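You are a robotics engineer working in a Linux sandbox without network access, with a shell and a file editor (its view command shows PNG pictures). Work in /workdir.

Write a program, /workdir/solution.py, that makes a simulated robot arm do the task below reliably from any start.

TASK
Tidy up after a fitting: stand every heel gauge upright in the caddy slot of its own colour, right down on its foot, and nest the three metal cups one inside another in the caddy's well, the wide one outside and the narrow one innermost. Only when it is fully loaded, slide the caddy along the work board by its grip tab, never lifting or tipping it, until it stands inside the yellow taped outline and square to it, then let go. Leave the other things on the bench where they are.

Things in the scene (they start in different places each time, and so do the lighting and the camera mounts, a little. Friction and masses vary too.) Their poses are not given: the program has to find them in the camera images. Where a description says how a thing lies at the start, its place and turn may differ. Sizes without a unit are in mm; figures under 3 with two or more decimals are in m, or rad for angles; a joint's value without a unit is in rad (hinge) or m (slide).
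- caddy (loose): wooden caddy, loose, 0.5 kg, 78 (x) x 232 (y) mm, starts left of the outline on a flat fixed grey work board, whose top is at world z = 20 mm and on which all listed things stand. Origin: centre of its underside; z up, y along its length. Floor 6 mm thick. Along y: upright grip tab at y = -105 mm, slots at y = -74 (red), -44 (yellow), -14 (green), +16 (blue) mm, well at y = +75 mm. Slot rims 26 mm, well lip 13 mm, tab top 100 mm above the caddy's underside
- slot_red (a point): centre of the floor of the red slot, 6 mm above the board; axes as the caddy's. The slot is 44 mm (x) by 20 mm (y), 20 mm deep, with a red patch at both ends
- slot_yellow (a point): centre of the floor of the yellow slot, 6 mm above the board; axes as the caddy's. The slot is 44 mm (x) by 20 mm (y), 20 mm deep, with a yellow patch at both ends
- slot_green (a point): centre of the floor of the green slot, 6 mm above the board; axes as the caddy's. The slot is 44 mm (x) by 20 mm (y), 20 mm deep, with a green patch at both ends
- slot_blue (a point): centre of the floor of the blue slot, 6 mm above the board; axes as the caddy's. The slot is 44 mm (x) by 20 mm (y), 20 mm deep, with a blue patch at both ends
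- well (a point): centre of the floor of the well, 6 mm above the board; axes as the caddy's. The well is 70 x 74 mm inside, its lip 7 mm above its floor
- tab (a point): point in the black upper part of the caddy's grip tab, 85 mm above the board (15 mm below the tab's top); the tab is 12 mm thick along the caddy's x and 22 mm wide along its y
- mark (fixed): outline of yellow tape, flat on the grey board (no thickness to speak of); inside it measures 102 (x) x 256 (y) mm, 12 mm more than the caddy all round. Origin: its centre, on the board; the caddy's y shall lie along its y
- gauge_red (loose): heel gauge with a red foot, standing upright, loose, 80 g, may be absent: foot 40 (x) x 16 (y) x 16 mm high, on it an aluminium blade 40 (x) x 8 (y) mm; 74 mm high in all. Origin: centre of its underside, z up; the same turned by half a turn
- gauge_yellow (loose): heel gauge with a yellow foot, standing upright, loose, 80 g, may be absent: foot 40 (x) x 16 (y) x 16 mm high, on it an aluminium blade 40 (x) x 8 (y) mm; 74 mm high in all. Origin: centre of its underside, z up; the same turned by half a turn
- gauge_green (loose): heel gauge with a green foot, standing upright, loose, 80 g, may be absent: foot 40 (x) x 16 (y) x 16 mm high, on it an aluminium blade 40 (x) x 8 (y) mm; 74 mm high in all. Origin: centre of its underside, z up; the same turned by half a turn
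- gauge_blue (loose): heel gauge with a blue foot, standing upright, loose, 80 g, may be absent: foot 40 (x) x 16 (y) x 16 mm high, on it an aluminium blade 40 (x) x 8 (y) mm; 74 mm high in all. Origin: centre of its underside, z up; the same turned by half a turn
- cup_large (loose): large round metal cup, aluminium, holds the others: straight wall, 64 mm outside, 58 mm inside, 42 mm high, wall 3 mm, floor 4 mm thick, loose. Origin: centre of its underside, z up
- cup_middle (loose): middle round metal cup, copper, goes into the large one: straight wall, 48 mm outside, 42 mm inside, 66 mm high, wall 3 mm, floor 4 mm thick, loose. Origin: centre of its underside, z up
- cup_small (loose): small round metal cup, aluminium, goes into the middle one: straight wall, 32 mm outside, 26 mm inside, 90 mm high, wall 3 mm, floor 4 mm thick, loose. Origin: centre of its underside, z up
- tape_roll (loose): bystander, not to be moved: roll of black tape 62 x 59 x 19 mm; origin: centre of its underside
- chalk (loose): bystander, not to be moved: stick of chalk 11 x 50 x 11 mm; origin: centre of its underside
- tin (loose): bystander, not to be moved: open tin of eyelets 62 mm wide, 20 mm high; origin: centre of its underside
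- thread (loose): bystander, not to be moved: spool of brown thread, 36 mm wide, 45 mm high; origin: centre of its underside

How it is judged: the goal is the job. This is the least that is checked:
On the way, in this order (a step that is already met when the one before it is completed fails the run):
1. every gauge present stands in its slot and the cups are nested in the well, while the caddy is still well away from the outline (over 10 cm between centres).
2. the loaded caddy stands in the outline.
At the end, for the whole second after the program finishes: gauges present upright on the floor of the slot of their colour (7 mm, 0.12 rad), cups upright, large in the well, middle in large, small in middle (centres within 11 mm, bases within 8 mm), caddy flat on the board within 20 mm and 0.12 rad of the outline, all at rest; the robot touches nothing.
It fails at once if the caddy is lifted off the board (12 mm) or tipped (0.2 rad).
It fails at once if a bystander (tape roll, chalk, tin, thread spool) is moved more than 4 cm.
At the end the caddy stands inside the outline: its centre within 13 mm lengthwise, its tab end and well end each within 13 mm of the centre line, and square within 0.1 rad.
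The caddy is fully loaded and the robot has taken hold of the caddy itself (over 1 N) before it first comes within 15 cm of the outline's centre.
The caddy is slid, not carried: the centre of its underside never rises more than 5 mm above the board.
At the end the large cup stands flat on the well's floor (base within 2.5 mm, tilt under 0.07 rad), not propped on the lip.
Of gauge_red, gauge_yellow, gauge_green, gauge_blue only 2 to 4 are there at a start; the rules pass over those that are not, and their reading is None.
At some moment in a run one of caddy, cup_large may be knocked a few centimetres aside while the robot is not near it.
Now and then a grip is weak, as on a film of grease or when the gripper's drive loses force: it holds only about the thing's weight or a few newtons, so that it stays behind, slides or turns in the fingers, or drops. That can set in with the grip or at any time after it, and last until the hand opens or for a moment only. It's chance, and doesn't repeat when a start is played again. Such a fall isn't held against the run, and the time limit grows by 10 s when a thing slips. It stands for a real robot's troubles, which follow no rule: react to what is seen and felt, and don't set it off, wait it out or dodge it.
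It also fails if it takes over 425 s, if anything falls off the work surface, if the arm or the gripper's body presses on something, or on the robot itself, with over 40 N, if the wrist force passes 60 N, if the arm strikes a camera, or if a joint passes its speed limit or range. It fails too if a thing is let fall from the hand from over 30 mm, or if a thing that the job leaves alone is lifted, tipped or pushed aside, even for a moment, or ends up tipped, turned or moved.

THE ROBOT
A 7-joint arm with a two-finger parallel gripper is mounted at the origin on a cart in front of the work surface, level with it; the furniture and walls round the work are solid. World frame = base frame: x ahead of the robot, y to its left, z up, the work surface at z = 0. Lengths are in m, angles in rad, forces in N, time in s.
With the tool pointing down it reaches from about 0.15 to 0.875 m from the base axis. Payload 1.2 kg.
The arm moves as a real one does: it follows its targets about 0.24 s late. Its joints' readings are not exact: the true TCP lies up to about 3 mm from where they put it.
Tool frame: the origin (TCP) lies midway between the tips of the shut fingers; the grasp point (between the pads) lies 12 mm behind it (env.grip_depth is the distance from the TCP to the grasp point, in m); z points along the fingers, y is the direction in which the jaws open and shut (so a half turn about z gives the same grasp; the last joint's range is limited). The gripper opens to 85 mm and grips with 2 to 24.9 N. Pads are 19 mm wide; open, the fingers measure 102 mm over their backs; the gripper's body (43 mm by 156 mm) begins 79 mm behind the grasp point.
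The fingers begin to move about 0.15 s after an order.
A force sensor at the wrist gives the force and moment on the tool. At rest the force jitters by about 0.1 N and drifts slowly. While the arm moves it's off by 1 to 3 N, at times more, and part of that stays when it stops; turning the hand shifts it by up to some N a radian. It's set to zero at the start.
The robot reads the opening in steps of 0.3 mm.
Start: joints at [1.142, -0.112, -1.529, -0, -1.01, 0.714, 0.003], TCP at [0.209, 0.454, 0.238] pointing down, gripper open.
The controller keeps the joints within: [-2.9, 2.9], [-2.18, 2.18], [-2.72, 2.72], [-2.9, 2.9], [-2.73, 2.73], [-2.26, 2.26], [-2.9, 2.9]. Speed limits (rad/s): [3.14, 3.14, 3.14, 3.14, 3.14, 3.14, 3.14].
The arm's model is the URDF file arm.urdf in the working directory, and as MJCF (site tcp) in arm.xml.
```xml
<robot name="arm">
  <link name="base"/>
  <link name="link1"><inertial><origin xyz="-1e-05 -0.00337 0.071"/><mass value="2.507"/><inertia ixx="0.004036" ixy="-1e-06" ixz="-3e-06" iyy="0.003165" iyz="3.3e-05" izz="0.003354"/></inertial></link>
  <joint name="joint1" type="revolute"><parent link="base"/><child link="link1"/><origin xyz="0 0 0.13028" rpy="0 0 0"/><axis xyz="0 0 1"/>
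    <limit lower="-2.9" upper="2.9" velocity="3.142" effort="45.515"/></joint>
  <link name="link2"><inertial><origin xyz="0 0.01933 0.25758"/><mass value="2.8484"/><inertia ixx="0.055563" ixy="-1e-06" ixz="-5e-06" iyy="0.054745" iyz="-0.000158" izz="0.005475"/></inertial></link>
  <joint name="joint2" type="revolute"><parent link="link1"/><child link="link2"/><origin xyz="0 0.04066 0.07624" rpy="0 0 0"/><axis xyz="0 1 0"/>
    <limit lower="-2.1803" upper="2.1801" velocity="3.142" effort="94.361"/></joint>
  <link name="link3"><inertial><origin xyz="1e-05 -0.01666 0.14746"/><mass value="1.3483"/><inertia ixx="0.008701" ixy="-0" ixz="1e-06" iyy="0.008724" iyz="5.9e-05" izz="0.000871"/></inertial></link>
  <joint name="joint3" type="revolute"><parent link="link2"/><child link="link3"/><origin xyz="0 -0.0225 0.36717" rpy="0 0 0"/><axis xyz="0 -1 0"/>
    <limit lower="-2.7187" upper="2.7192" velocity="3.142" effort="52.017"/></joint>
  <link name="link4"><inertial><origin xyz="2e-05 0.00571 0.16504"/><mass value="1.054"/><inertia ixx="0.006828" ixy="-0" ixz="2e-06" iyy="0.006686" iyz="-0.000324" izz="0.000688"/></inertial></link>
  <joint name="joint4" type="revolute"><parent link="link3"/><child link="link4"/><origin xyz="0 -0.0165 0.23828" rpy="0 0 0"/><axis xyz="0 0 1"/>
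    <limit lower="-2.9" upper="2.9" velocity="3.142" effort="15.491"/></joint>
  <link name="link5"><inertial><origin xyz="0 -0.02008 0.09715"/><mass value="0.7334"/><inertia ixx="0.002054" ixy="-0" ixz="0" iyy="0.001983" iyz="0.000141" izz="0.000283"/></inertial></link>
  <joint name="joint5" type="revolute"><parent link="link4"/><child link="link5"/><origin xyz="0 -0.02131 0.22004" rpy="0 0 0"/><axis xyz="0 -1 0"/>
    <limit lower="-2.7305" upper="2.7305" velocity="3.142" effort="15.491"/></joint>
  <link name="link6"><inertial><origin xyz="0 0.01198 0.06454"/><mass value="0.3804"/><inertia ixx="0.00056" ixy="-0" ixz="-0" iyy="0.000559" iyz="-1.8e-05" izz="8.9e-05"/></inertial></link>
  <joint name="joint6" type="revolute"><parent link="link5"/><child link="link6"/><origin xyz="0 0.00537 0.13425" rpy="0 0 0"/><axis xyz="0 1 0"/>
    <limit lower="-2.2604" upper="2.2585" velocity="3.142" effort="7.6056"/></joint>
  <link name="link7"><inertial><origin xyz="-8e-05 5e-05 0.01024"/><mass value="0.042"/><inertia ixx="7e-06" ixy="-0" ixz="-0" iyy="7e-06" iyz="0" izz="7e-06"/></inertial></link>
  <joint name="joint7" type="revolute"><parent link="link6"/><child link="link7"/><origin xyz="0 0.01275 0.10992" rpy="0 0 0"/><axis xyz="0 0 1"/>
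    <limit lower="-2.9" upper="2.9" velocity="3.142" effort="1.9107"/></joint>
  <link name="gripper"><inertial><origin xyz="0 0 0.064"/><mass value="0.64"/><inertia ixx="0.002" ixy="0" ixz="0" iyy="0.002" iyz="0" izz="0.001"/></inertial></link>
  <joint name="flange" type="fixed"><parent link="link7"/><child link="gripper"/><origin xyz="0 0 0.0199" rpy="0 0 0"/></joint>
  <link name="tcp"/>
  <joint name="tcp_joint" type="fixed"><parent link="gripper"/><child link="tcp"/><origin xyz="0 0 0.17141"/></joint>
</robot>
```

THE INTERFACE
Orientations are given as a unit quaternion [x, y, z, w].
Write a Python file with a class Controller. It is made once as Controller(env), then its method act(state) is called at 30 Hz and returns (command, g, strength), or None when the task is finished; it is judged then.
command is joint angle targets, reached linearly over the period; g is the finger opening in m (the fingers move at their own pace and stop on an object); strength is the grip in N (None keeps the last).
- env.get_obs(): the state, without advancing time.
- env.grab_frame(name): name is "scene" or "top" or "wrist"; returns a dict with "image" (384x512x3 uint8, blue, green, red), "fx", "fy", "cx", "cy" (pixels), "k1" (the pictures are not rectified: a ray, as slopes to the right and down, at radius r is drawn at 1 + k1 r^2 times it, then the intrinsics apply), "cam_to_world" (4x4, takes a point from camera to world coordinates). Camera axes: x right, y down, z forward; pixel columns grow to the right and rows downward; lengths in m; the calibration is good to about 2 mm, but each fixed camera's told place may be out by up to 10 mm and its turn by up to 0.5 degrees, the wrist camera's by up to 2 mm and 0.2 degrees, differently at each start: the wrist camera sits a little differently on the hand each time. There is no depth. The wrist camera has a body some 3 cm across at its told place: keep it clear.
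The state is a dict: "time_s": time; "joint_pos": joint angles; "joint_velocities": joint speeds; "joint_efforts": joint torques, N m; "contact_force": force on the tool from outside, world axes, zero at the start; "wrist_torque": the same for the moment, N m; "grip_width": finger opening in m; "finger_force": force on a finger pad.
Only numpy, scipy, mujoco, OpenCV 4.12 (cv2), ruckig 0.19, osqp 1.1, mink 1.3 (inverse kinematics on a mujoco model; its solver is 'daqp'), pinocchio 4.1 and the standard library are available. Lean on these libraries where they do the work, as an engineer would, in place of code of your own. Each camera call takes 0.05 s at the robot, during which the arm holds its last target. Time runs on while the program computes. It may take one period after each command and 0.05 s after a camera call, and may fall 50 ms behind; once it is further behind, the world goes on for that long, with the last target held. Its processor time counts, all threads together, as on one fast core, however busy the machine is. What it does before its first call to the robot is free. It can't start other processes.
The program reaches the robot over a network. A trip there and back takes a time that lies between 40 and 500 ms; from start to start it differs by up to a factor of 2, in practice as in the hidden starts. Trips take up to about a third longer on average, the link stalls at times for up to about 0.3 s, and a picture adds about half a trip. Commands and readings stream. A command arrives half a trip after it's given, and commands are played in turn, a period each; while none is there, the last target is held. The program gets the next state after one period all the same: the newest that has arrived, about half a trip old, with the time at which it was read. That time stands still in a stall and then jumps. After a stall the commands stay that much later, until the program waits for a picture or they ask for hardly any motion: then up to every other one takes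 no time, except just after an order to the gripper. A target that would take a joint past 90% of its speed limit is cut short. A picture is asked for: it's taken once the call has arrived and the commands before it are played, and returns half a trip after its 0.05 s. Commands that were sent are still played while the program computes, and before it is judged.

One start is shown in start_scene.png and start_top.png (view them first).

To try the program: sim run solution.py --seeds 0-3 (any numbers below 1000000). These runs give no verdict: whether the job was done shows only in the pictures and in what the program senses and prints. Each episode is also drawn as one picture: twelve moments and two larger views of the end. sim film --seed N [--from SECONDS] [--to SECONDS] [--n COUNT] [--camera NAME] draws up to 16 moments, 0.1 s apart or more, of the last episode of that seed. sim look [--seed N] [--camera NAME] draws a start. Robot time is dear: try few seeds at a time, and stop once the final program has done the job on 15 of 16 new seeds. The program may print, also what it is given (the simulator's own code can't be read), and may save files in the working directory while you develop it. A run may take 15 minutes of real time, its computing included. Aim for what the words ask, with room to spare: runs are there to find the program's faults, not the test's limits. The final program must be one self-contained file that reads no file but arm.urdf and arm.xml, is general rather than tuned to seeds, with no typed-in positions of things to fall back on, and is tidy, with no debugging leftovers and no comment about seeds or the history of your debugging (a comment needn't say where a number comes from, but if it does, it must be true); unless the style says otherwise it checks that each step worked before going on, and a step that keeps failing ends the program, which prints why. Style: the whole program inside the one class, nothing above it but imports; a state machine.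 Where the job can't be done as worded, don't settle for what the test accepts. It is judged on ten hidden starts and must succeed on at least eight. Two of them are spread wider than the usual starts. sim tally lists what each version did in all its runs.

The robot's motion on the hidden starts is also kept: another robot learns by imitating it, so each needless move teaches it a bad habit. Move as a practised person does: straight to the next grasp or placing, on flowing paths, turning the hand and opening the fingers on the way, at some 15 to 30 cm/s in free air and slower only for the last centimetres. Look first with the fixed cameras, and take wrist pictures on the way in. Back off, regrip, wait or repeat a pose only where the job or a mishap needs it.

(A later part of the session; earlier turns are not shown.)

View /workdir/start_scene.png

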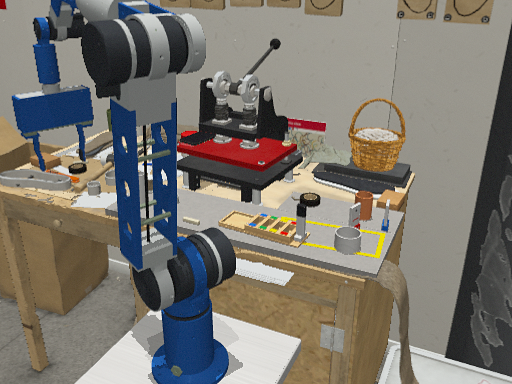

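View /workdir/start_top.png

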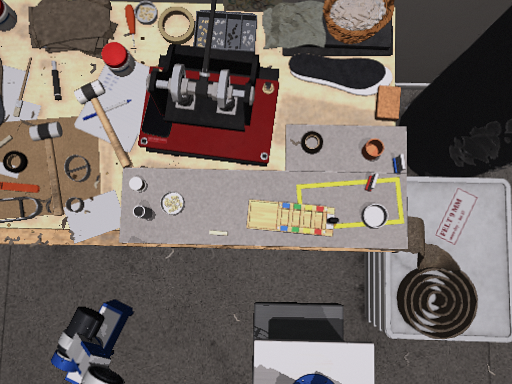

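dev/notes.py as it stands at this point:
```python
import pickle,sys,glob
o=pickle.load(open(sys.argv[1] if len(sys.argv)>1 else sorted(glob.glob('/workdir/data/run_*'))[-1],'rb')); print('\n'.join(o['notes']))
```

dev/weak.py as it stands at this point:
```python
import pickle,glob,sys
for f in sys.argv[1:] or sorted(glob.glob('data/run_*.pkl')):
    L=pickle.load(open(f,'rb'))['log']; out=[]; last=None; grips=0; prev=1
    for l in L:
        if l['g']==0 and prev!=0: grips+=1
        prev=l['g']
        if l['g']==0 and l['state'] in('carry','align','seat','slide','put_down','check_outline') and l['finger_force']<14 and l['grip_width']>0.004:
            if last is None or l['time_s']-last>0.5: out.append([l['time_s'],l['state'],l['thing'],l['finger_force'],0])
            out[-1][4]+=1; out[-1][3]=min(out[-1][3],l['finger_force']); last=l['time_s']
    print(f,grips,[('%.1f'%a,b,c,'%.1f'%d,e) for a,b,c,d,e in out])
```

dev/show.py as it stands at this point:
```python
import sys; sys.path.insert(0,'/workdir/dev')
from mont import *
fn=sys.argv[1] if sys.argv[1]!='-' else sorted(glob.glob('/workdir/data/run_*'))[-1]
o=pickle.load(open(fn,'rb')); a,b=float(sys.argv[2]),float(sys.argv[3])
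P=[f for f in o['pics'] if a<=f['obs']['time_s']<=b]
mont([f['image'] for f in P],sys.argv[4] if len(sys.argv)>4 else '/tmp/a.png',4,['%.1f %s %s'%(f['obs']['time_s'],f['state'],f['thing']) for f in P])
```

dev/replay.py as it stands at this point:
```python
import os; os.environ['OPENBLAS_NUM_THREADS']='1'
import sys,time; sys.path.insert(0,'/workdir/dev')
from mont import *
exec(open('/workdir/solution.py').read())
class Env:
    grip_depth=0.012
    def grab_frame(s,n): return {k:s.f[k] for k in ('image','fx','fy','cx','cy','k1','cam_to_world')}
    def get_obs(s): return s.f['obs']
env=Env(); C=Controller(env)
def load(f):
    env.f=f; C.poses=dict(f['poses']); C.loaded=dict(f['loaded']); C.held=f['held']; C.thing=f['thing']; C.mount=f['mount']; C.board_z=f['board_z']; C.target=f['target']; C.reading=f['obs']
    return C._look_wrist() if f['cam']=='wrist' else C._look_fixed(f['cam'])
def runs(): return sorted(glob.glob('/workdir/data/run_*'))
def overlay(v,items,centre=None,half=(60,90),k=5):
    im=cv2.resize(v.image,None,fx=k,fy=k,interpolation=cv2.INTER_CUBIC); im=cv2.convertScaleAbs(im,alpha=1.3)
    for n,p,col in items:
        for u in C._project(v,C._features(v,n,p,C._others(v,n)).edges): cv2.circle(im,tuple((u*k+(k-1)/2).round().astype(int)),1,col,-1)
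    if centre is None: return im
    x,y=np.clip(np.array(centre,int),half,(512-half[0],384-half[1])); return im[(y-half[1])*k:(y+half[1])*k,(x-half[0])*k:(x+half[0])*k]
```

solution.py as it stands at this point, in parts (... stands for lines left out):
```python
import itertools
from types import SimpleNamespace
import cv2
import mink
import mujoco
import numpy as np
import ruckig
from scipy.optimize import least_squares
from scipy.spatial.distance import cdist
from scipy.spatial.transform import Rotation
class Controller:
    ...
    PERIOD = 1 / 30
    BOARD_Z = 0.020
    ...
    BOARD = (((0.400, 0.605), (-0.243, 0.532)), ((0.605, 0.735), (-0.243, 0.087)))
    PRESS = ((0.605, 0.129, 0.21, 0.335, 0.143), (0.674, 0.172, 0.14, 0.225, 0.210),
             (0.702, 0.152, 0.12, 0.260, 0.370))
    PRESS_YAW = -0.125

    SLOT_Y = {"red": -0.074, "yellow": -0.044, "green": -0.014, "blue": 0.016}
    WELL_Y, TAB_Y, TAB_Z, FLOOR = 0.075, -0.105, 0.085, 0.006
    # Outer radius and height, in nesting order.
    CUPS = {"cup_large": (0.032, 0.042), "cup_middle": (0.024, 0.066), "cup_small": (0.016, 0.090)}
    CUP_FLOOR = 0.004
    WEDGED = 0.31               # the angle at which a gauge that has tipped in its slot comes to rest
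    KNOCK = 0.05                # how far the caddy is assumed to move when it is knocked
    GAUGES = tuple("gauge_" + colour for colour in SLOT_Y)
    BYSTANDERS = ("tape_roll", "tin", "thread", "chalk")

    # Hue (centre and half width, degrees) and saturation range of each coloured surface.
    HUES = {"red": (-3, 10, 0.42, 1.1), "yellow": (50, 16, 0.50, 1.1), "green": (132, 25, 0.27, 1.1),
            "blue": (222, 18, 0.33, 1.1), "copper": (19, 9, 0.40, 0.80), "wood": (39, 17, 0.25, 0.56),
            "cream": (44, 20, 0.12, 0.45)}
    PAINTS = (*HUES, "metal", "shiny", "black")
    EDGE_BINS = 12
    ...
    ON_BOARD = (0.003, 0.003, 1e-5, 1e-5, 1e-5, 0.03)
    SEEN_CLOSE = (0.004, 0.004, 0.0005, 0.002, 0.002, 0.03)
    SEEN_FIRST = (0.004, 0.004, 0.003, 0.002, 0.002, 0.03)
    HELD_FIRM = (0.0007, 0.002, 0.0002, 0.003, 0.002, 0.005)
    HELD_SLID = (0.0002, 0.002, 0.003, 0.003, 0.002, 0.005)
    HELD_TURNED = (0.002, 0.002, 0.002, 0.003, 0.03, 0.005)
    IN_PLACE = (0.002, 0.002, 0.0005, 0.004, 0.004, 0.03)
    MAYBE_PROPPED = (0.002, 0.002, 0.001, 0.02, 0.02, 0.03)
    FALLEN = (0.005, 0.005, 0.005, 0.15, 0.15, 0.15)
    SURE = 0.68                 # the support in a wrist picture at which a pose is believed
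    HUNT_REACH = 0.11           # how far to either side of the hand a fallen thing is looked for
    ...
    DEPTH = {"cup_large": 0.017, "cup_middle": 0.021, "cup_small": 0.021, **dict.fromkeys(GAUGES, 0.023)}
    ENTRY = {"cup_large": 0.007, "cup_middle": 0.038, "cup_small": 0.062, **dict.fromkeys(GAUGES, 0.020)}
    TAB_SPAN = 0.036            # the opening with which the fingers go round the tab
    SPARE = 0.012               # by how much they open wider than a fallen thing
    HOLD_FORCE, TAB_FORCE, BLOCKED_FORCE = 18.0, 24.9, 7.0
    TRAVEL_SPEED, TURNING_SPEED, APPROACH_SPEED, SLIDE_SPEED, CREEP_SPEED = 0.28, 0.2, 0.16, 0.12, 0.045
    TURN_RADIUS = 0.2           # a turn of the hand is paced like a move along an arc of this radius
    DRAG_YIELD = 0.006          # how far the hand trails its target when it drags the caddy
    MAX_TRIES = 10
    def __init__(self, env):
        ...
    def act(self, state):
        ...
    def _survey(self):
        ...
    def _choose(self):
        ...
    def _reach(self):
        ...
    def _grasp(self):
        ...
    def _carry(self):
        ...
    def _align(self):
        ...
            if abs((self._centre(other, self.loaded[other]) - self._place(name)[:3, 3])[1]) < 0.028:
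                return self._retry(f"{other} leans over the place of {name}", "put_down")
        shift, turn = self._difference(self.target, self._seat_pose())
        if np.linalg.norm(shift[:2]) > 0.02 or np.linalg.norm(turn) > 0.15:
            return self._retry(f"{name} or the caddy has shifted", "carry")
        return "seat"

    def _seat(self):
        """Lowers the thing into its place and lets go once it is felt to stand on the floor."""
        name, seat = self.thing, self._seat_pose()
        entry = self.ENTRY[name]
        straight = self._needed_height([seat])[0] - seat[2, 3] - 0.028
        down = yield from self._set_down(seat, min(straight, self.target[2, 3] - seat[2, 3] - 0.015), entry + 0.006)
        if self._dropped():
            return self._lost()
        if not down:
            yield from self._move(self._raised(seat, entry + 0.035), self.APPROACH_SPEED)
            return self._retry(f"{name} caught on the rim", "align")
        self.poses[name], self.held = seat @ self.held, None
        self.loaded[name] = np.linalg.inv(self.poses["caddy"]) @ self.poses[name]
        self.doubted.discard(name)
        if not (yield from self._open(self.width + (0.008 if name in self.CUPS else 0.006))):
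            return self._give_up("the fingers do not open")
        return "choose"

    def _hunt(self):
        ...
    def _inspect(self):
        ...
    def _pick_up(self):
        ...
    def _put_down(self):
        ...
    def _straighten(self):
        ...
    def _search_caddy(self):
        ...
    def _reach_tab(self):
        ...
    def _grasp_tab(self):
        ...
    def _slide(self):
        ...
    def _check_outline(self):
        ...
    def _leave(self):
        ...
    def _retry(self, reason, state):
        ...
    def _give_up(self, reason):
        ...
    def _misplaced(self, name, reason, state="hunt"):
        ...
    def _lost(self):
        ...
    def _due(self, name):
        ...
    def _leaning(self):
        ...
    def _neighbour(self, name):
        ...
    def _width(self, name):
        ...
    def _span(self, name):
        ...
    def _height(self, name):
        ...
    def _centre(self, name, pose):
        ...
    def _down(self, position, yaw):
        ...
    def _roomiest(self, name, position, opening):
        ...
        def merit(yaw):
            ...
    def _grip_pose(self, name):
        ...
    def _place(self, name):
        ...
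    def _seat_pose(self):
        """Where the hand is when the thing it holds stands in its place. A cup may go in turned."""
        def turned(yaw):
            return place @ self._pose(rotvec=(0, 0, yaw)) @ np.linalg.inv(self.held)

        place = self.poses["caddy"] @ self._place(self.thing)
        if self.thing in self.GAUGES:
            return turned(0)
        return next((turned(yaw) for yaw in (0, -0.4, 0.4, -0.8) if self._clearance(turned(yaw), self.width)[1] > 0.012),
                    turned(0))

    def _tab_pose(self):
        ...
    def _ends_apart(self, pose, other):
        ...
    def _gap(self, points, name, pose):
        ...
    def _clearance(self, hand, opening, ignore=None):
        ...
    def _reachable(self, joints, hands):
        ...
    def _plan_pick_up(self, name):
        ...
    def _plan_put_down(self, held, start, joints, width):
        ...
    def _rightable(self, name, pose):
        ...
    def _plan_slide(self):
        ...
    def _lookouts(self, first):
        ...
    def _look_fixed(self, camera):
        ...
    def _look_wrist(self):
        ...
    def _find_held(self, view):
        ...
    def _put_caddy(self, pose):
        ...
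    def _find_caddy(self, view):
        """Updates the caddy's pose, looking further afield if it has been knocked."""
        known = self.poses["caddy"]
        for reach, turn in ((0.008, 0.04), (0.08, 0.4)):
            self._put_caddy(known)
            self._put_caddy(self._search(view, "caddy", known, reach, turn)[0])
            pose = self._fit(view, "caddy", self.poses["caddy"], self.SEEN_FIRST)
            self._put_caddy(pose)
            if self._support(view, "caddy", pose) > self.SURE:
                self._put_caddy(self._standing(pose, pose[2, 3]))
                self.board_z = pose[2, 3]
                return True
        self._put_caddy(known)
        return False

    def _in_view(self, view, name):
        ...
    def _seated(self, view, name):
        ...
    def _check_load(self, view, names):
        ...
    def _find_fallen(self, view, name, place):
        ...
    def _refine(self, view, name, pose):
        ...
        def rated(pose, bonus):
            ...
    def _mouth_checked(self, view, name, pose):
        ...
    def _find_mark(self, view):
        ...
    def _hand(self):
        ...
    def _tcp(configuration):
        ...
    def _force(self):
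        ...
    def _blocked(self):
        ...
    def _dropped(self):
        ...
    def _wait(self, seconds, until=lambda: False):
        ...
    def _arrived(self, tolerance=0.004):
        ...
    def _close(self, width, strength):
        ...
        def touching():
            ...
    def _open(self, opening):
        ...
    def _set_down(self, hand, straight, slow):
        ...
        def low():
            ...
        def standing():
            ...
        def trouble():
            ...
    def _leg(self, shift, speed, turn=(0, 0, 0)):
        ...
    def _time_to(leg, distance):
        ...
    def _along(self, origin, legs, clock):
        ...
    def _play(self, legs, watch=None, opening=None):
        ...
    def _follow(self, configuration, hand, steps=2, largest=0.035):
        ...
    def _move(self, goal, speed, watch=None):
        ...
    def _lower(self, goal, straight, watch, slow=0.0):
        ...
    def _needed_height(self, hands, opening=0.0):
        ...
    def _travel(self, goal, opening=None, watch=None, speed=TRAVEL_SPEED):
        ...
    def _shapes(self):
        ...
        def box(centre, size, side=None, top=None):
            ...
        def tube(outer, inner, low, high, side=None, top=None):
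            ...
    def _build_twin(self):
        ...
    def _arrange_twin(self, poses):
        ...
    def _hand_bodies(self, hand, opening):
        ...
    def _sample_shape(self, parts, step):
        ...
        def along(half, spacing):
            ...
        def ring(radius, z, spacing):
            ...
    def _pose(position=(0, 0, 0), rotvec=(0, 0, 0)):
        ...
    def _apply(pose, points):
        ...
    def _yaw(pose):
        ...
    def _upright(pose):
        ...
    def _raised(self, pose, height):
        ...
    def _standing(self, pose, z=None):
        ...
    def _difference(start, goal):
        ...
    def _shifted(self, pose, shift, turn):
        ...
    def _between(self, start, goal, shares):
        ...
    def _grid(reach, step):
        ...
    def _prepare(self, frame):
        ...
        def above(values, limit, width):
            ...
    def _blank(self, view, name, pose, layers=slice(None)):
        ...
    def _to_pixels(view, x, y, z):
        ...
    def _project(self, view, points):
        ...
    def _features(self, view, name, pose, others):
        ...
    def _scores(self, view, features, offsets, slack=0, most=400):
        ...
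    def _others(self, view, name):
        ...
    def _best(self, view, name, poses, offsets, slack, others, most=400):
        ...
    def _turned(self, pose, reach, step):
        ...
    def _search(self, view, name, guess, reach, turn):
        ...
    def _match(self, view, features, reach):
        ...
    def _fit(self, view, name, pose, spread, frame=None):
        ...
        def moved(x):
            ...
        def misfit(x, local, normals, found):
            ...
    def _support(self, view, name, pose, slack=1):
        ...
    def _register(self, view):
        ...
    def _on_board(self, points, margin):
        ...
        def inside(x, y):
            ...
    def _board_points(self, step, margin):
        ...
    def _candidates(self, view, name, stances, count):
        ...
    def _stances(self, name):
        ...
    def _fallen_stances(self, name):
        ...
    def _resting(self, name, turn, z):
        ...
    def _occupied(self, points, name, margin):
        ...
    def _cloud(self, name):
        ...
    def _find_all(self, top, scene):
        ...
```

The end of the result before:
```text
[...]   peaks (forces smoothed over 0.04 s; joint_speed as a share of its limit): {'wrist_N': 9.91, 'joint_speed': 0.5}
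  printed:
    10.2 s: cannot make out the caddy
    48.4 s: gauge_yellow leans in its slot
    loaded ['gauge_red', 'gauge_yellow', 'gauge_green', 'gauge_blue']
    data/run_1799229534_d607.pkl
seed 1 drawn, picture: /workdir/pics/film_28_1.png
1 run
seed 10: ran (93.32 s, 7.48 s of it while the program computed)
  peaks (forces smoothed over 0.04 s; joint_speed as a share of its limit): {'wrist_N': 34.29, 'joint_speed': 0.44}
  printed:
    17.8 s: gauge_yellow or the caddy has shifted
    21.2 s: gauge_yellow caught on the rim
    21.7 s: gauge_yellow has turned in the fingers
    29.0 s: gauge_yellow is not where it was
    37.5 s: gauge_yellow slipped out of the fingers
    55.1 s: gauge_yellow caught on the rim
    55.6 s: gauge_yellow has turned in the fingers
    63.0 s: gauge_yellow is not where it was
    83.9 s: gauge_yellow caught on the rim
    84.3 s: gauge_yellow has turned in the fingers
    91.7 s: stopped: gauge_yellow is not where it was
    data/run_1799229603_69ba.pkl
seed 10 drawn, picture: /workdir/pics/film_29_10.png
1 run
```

```bash
cd /workdir && python dev/notes.py data/run_1799229534_d607.pkl | awk '$1>8&&$1<15||$1>33' | cut -c1-150; echo; python dev/notes.py data/run_1799229603_69ba.pkl | awk '$1<60'| cut -c1-150; python dev/weak.py data/run_1799229603_69ba.pkl; python dev/show.py data/run_1799229534_d607.pkl 38 60 /tmp/a.png;  python dev/show.py data/run_1799229603_69ba.pkl 14 57 /tmp/b.png
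```

View /tmp/a.png

View /tmp/b.png

```text
 10.18    sup gauge_red 0.78 [503.8 182.1 151.1] yaw 0.183 up 1.000
 10.18    sup gauge_red 0.79 [503.  182.2 148.2] yaw 0.183 up 1.000
 10.18    sup gauge_red 0.78 [503.8 182.1 151.1] yaw 0.183 up 1.000
 10.18    held [ 0.  0. 51.] -> [-0.7  1.6 51.1] pitch 0.000
 10.18    sup caddy 0.10 [486.  256.7  24.6] yaw 0.174 up 1.000
 10.18    sup caddy 0.16 [398.8 237.7  20.3] yaw 0.193 up 1.000
 10.18 find_caddy gauge_red cpu 0.25
 12.17 carry gauge_red cpu 0.25
 14.78    sup gauge_red 0.78 [489.7  85.4 153. ] yaw 0.160 up 1.000
 14.78    sup gauge_red 0.78 [489.7  85.4 153.1] yaw 0.160 up 1.000
 14.78    sup gauge_red 0.78 [489.7  85.4 153. ] yaw 0.160 up 1.000
 14.78    held [-0.7  1.6 51.1] -> [-0.3  1.7 52.5] pitch 0.000
 14.78    sup caddy 0.76 [488.7 152.4  18.4] yaw 0.179 up 1.000
 14.78 seat gauge_red cpu 0.12
 33.13    sup gauge_green 0.79 [486. 129. 147.] yaw 0.159 up 1.000
 33.13    sup gauge_green 0.79 [486.3 129.  148.1] yaw 0.151 up 1.000
 33.13    sup gauge_green 0.79 [486. 129. 147.] yaw 0.159 up 1.000
 33.13    held [ 0.  0. 51.] -> [ 0.4  1.9 51. ] pitch 0.000
 33.13    sup caddy 0.72 [488.4 152.1  17.9] yaw 0.177 up 1.000
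 33.13    sup gauge_red 0.74 [501.8  79.5  23.9] yaw 0.178 up 1.000
 33.13    sup gauge_yellow 0.93 [496.2 108.9  24. ] yaw 0.174 up 1.000
 33.13 seat gauge_green cpu 0.17
 35.94 TIP gauge_yellow 1
 40.25 reach gauge_blue cpu 0.00
 42.21    sup gauge_blue 0.87 [501.2 365.   20.6] yaw 0.468 up 1.000
 42.21 grasp gauge_blue cpu 0.06
 43.83 carry gauge_blue cpu 0.01
 45.85    sup gauge_blue 0.76 [490.  179.5 129.5] yaw 0.193 up 1.000
 45.85    sup gauge_blue 0.77 [489.7 179.5 128.5] yaw 0.192 up 1.000
 45.85    sup gauge_blue 0.76 [490.  179.5 129.5] yaw 0.193 up 1.000
 45.85    held [ 0.  0. 51.] -> [ 0.2  1.7 51.1] pitch 0.000
 45.85    sup caddy 0.70 [488.2 151.7  17.8] yaw 0.173 up 1.000
 45.85    sup gauge_red 0.72 [501.3  78.5  23.8] yaw 0.174 up 1.000
 45.85    sup gauge_yellow 0.93 [496.5 106.   26.2] yaw 0.174 up 0.954
 45.85    sup gauge_green 0.89 [490.6 136.9  23.8] yaw 0.167 up 1.000
 45.85 seat gauge_blue cpu 0.19
 48.43 straighten gauge_yellow cpu 0.01
 55.15 reach_tab caddy cpu 0.00
 56.77    sup caddy 0.86 [491.9 152.3  18.7] yaw 0.175 up 1.000
 56.77    sup gauge_red 0.84 [505.6  79.4  24.8] yaw 0.169 up 1.000
 56.77    sup gauge_yellow 0.79 [503.6 109.5  24.6] yaw 0.168 up 1.000
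 56.77    sup gauge_green 0.87 [492.5 131.7  31.5] yaw 0.186 up 1.000
 56.77    sup gauge_blue 0.92 [489.7 167.7  24.8] yaw 0.147 up 1.000
 56.77 done caddy cpu 0.21

  0.00 survey None cpu 1.26
  2.53 reach gauge_red cpu 0.01
  5.43    sup gauge_red 0.84 [487.    5.8  19. ] yaw 0.091 up 1.000
  5.43 grasp gauge_red cpu 0.07
  7.12 carry gauge_red cpu 0.00
  9.30    sup gauge_red 0.77 [534.5 109.9 148.9] yaw -0.049 up 1.000
  9.30    sup gauge_red 0.76 [534.5 109.9 148.6] yaw -0.048 up 1.000
  9.30    sup gauge_red 0.77 [534.5 109.9 148.9] yaw -0.049 up 1.000
  9.30    held [ 0.  0. 51.] -> [ 0.3  1.6 51.1] pitch 0.000
  9.30    sup caddy 0.96 [545.2 187.8  17.7] yaw -0.068 up 1.000
  9.30 seat gauge_red cpu 0.12
 11.85 reach gauge_yellow cpu 0.00
 13.87    sup gauge_yellow 0.93 [441.5  40.1  17.9] yaw 0.490 up 1.000
 13.87 grasp gauge_yellow cpu 0.07
 15.50 carry gauge_yellow cpu 0.00
 17.76    sup gauge_yellow 0.80 [533.6 139.7 146.8] yaw -0.017 up 1.000
 17.76    sup gauge_yellow 0.80 [533.6 139.8 147.1] yaw -0.030 up 1.000
 17.76    sup gauge_yellow 0.80 [533.6 139.7 146.8] yaw -0.017 up 1.000
 17.76    held [ 0.  0. 51.] -> [-0.3  1.8 50.9] pitch 0.000
 17.76    sup caddy 0.22 [540.3 183.8  18.7] yaw -0.142 up 1.000
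 17.76    sup caddy 0.95 [587.9 179.7  17.5] yaw -0.005 up 1.000
 17.76    sup gauge_red 0.94 [587.3 106.5  23.6] yaw 0.000 up 1.000
 17.76 carry gauge_yellow cpu 0.24
 19.37    sup gauge_yellow 0.79 [579.5 137.5 170.3] yaw -0.026 up 1.000
 19.37    sup gauge_yellow 0.79 [579.6 137.5 170.4] yaw -0.026 up 1.000
 19.37    sup gauge_yellow 0.79 [579.5 137.5 170.3] yaw -0.026 up 1.000
 19.37    held [-0.3  1.8 50.9] -> [-0.2  1.9 50.9] pitch 0.000
 19.37    sup caddy 0.93 [587.9 180.   17.4] yaw -0.003 up 1.000
 19.37    sup gauge_red 0.89 [585.9 106.3  23.5] yaw 0.014 up 1.000
 19.37 seat gauge_yellow cpu 0.13
 21.68    sup gauge_yellow 0.40 [580.6 134.9  65. ] yaw -0.093 up 1.000
 21.68    sup gauge_yellow 0.49 [580.2 134.6  70.4] yaw -0.084 up 1.000
 21.68    sup gauge_yellow 0.61 [555.8 135.5  71.1] yaw 0.012 up 0.932
 21.68    held [-0.2  1.9 50.9] -> [24.2  2.5 45.2] pitch -0.344
 21.68 put_down gauge_yellow cpu 0.19
 27.23 reach gauge_yellow cpu 0.00
 28.96    sup gauge_yellow 0.56 [457.7 124.1  17.3] yaw -0.030 up 0.999
 28.96    sup gauge_yellow 0.57 [457.9 122.   17.5] yaw 0.097 up 0.999
 28.96 hunt gauge_yellow cpu 0.13
 30.27    sup caddy 0.96 [588.3 179.5  17.8] yaw -0.004 up 1.000
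 30.27    fallen gauge_yellow [467.5 124.5]
 30.27    sup gauge_yellow 0.96 [478.2 123.5  39.1] yaw -1.602 up 0.000
 30.27 inspect gauge_yellow cpu 1.95
 33.47    sup gauge_yellow 0.97 [478.2 123.3  39.3] yaw -0.961 up -0.005
 33.47    sup gauge_yellow 0.97 [478.1 123.4  38.7] yaw -1.323 up -0.000
 33.47 pick_up gauge_yellow cpu 0.17
 36.41 put_down gauge_yellow cpu 0.04
 37.54 inspect gauge_yellow cpu 0.00
 38.94    sup gauge_yellow 0.97 [474.2 124.   39.4] yaw -0.948 up -0.003
 38.94    sup gauge_yellow 0.97 [474.1 124.1  38.9] yaw -1.343 up -0.000
 38.94 pick_up gauge_yellow cpu 0.17
 41.87 put_down gauge_yellow cpu 0.04
 46.88 reach gauge_yellow cpu 0.01
 49.08    sup gauge_yellow 0.90 [464.1 121.1  18. ] yaw -1.581 up 1.000
 49.08 grasp gauge_yellow cpu 0.07
 50.70 carry gauge_yellow cpu 0.01
 53.22    sup gauge_yellow 0.79 [581.5 138.9 172.4] yaw 0.064 up 1.000
 53.22    sup gauge_yellow 0.79 [581.5 139.  172.3] yaw 0.057 up 1.000
 53.22    sup gauge_yellow 0.79 [581.5 138.9 172.4] yaw 0.064 up 1.000
 53.22    held [ 0.  0. 51.] -> [ 0.   1.8 51. ] pitch 0.000
 53.22    sup caddy 0.92 [587.6 179.9  17.1] yaw -0.004 up 1.000
 53.22    sup gauge_red 0.88 [585.5 106.6  23.2] yaw 0.018 up 1.000
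 53.22 seat gauge_yellow cpu 0.14
 55.60    sup gauge_yellow 0.44 [580.7 134.   65.1] yaw -0.066 up 1.000
 55.60    sup gauge_yellow 0.46 [583.1 133.   72.7] yaw -0.036 up 1.000
 55.60    sup gauge_yellow 0.62 [556.1 134.7  71.4] yaw -0.010 up 0.929
 55.60    held [ 0.   1.8 51. ] -> [26.   2.6 45. ] pitch -0.355
 55.60 put_down gauge_yellow cpu 0.20
data/run_1799229603_69ba.pkl 7 [('36.6', 'put_down', 'gauge_yellow', '2.6', 23)]
```

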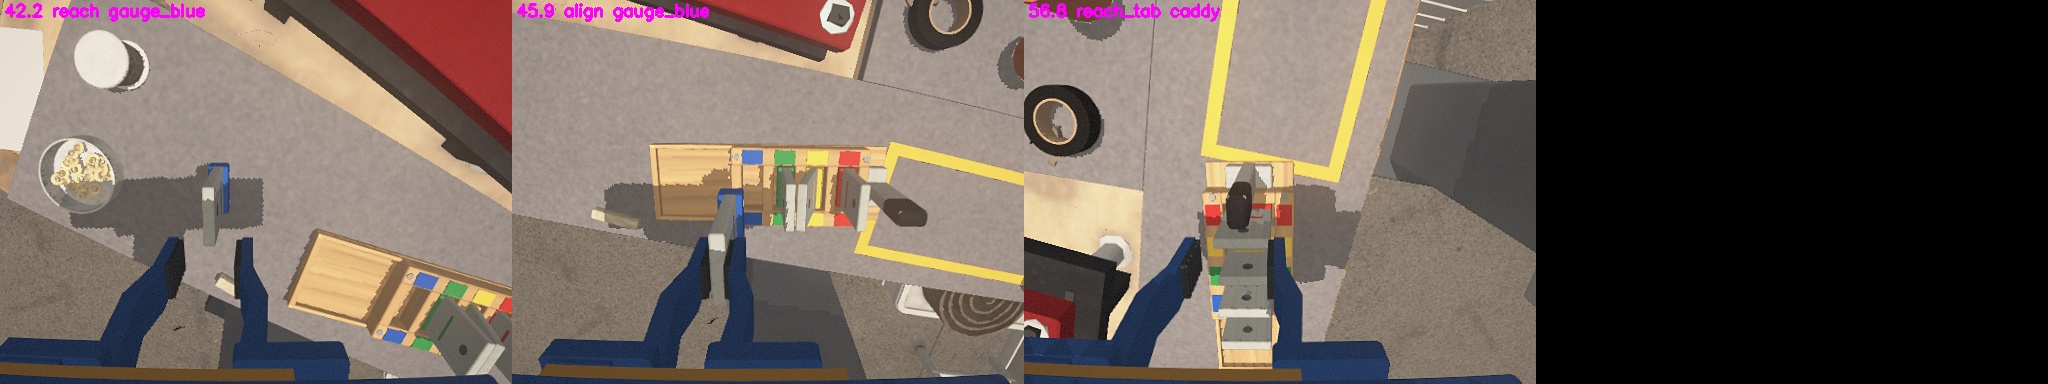

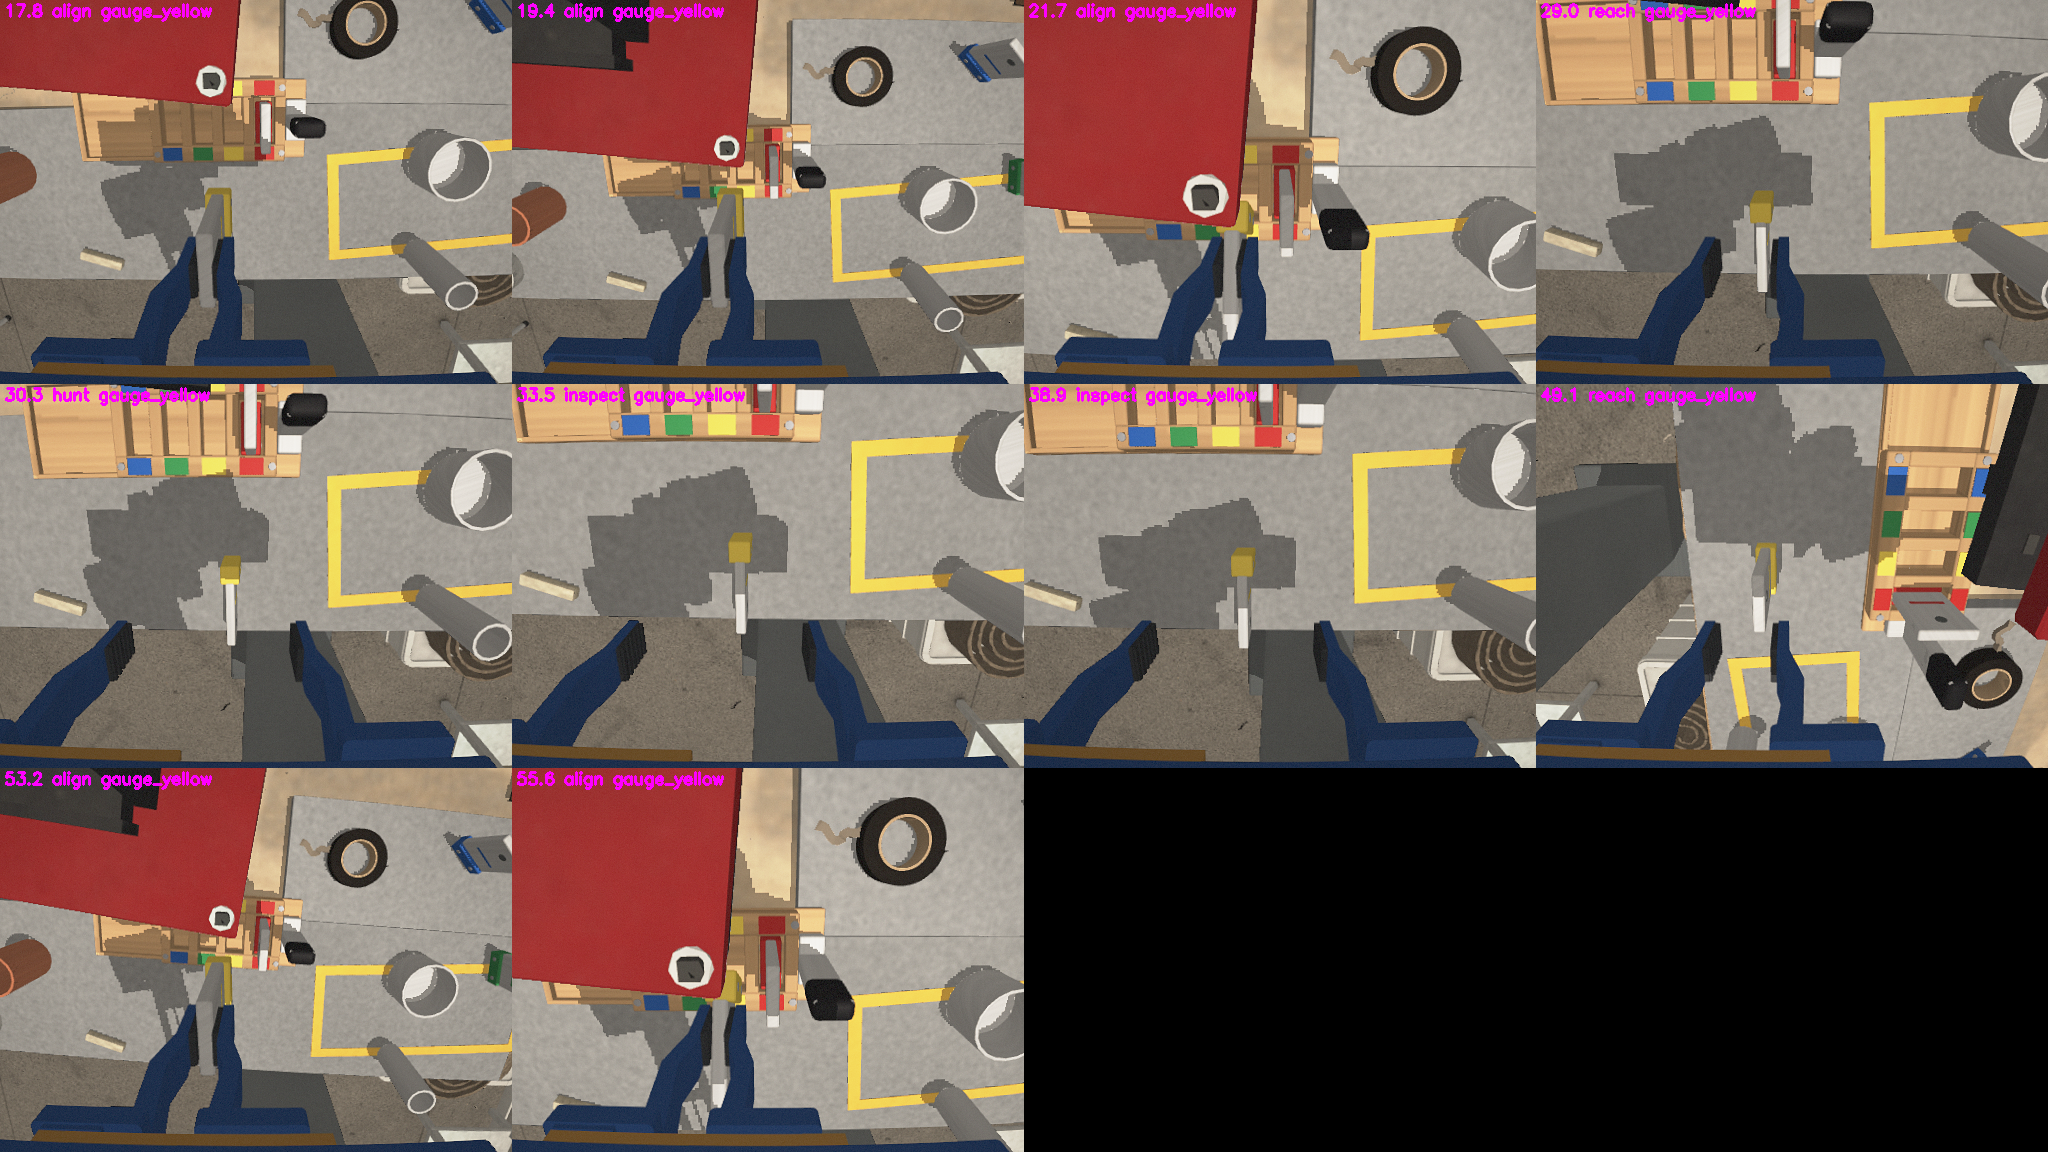

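```bash
cd /workdir && cat > dev/press.py <<'E'
import sys; sys.path.insert(0,'dev')
from replay import *
import glob
# pictures that see the plate's near corner from the lowest angle
c=np.array([.605,.129,.14]); L=[]
for f in sorted(glob.glob('data/run_*.pkl')):
    for p in pickle.load(open(f,'rb'))['pics']:
        if p['cam']!='wrist': continue
        T=p['cam_to_world']; q=np.linalg.inv(T)@np.r_[c,1]; u=q[:2]/q[2]*p['fx']+(256,192)
        d=T[:3,3]-c
        if q[2]>0 and 20<u[0]<490 and 20<u[1]<300 and (d[0]<0 or d[1]<0): L.append((np.hypot(*d[:2])/d[2]/np.linalg.norm(d),f,p,u,d))
L.sort(key=lambda x:-x[0]); ims=[]
R=np.array([np.sin(.125),np.cos(.125),0]); Q=np.array([np.cos(.125),-np.sin(.125),0])
for k,f,p,u,d in L[:40:5]:
    v=load(p); print(f,p['obs']['time_s'],(d*1e3).round())
    K=6; im=cv2.resize(v.image,None,fx=K,fy=K,interpolation=cv2.INTER_CUBIC); im=cv2.convertScaleAbs(im,alpha=1.8)
    for z,col in((.143,(0,255,0)),(.133,(0,255,255)),(.123,(255,255,0))):
        for w in C._project(v,np.array([c*(1,1,0)+(0,0,z)+e*t for e in(R,Q) for t in np.arange(0,.05,.005)])): cv2.circle(im,tuple((w*K+(K-1)/2).round().astype(int)),2,col,-1)
    x,y=np.clip(u.astype(int),(42,42),(470,342)); ims.append(im[(y-42)*K:(y+42)*K,(x-42)*K:(x+42)*K])
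cv2.imwrite('/tmp/a.png',np.vstack([np.hstack(ims[:4]),np.hstack(ims[4:8])]))
E
python dev/press.py
```

View /tmp/a.png

```text
data/run_17992270320.pkl 72.6083 [-96. -43. 139.]
data/run_17992270320.pkl 62.275 [-20. -57. 120.]
data/run_1799228601_b78b.pkl 56.8583 [  84. -102.  183.]
data/run_1799228104_cf85.pkl 36.525 [ -22. -137.  219.]
data/run_17992270320.pkl 51.1167 [-16. -85. 191.]
data/run_1799228601_d1cb.pkl 55.5583 [-43. -75. 200.]
data/run_1799228601_d1cb.pkl 17.7333 [ -2.  50. 167.]
data/run_1799228601_b78b.pkl 53.0 [-24.  46. 183.]
```

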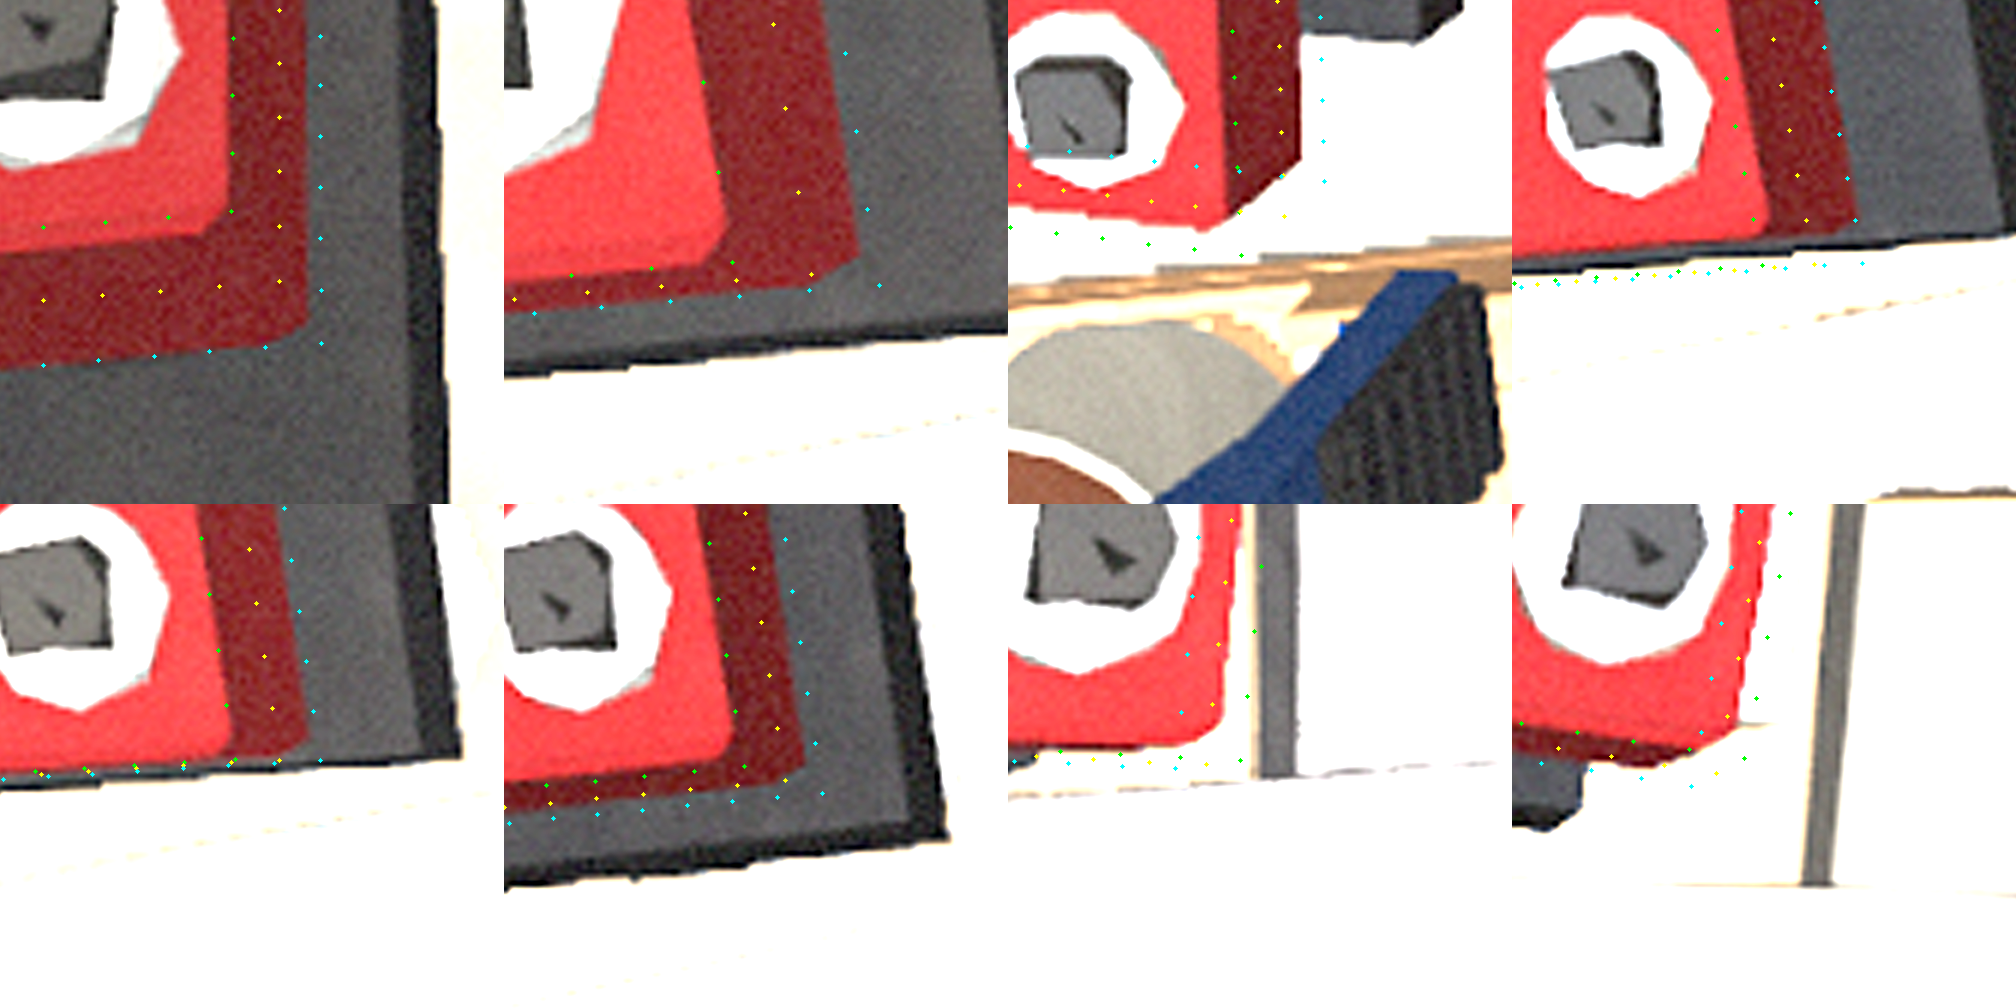

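```bash
cd /workdir && python - <<'E'
exec(open('dev/ed.py').read())
between('''    def _seat(self):''','''        self.poses[name], self.held = seat @ self.held, None''','''    def _seat(self):
        """Lowers the thing into its place and lets go once it is felt to stand on the floor."""
        name, seat = self.thing, self._seat_pose()
        entry, way, caught = self.ENTRY[name], self._way_under_press(seat), False
        for hand, speed in zip(way, (self.APPROACH_SPEED, self.APPROACH_SPEED / 2, self.CREEP_SPEED)):
            caught = caught or (yield from self._move(hand, speed, self._blocked()))
        straight = min(self._needed_height([seat])[0] - 0.028, self.target[2, 3] - 0.015) - seat[2, 3]
        down = not caught and (yield from self._set_down(seat, straight, entry + 0.006))
        if not down or self._dropped():
            for hand in way[1::-1] or [self._raised(seat, entry + 0.035)] * (not self._dropped()):
                yield from self._move(hand, self.APPROACH_SPEED)
            return self._lost() if self._dropped() else self._retry(f"{name} caught on the rim", "align")
''')
rep('''        return next((turned(yaw) for yaw in (0, -0.4, 0.4, -0.8) if self._clearance(turned(yaw), self.width)[1] > 0.012),
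                    turned(0))
''','''        return max(map(turned, (0, -0.15, -0.4, 0.4, -0.8)),
                   key=lambda hand: min(self._clearance(hand, self.width)[1], 0.012))

    def _way_under_press(self, seat):
        """If a knock has put the thing's place under the edge of the press's plate, the hand poses
        that bring it in aslant: high up, at the place's rim, and upright just short of the seat."""
        name, place = self.thing, seat @ self.held
        if self._gap(self._apply(place, self.models[name].points), "press", self.poses["press"]) > 0.003:
            return []
        lean = -self.SLANT * self.poses["caddy"][:3, 1]
        above_rim = self.ENTRY[name] + 0.004 + max(self._width(name) / 2, 0.02) * np.sin(self.SLANT)
        rim = self._shifted(place, (0, 0, above_rim), lean) @ np.linalg.inv(self.held)
        return [rim @ self._pose((0, 0, self.ENTRY[name] - 0.13)), rim, self._raised(seat, 0.004)]
''')
rep('''    KNOCK = 0.05 ''','''    SLANT = 0.3                 # the angle at which a thing is brought in under the press's plate
    KNOCK = 0.05 ''')
rep('''            if self._support(view, "caddy", pose) > self.SURE:''','''            if self._support(view, "caddy", pose) > 0.55:''')
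save()
E
cat > dev/t_duck.py <<'E'
import sys; sys.path.insert(0,'dev')
from replay import *
p=[p for p in pickle.load(open('data/run_1799229603_69ba.pkl','rb'))['pics'] if p['state']=='align'][2]
load(p); base=C.poses['caddy']
plate=lambda pts: C._gap(pts,'plate',C._pose((.607,.131,0),(0,0,-.125)))
C.shapes['plate']=[SimpleNamespace(centre=np.array((.1,.16,.1295)),half=np.array((.1,.16,.01)),outer=None)]
for x in (.575,.588,.595,.6):
  for n in ('cup_large','cup_middle','cup_small','gauge_yellow','gauge_blue'):
    load(p); C.loaded={}; C.thing=n
    for c in C.CUPS:
        if c==n: break
        C.loaded[c]=C._place(c)
    C._put_caddy(C._pose((x-base[0,3],0,0))@base); C.width=C._width(n); C.poses.pop(n,None)
    C.held=C._pose((0,0,C._height(n)-C.DEPTH[n]),(0,np.pi,0)); seat=C._seat_pose(); way=C._way_under_press(seat)
    path=[C._raised(seat,.15),*way,seat]; hs=[h for a,b in itertools.pairwise(path) for h in C._between(a,b,np.linspace(0,1,30))]
    print(x,n,len(way),'thing %.1f'%(1e3*min(plate(C._apply(h@C.held,C.models[n].points)) for h in hs)),'fingers/rest',np.round(1e3*np.min([C._clearance(h,C.width) for h in hs],axis=0),1),'yaw %.2f'%C._yaw(seat@C.held))
E
python dev/t_duck.py
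```

```text
0.575 cup_large 0 thing 14.8 fingers/rest [5.  6.4] yaw -0.16
0.575 cup_middle 0 thing 22.8 fingers/rest [ 7.  13.3] yaw -0.16
0.575 cup_small 0 thing 30.9 fingers/rest [ 7.  25.5] yaw -0.01
0.575 gauge_yellow 0 thing 12.6 fingers/rest [12.1 24.4] yaw -0.01
0.575 gauge_blue 0 thing 19.3 fingers/rest [17.1  5.9] yaw -0.01
0.588 cup_large 3 thing 22.6 fingers/rest [ 2.7 -3.5] yaw -0.41
0.588 cup_middle 0 thing 9.9 fingers/rest [ 1.2 20.5] yaw -0.81
0.588 cup_small 0 thing 18.0 fingers/rest [ 7.  19.7] yaw -0.01
0.588 gauge_yellow 3 thing 11.0 fingers/rest [ 7.8 22.5] yaw -0.01
0.588 gauge_blue 0 thing 6.4 fingers/rest [12.9 -3.9] yaw -0.01
0.595 cup_large 3 thing 15.9 fingers/rest [-17.5  -3.5] yaw -0.81
0.595 cup_middle 3 thing 10.9 fingers/rest [-5.8 16.2] yaw -0.81
0.595 cup_small 0 thing 11.1 fingers/rest [ 7.  12.8] yaw -0.01
0.595 gauge_yellow 3 thing 5.5 fingers/rest [ 0.8 20. ] yaw -0.01
0.595 gauge_blue 3 thing 11.2 fingers/rest [ 6.6 -3.9] yaw -0.01
0.6 cup_large 3 thing 11.3 fingers/rest [-17.5  -3.5] yaw -0.81
0.6 cup_middle 3 thing 6.3 fingers/rest [-10.7  11.3] yaw -0.81
0.6 cup_small 0 thing 6.0 fingers/rest [ 3.  16.5] yaw -0.41
0.6 gauge_yellow 3 thing 1.7 fingers/rest [-2.9 18.5] yaw -0.01
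0.6 gauge_blue 3 thing 7.3 fingers/rest [ 1.7 -3.9] yaw -0.01
```

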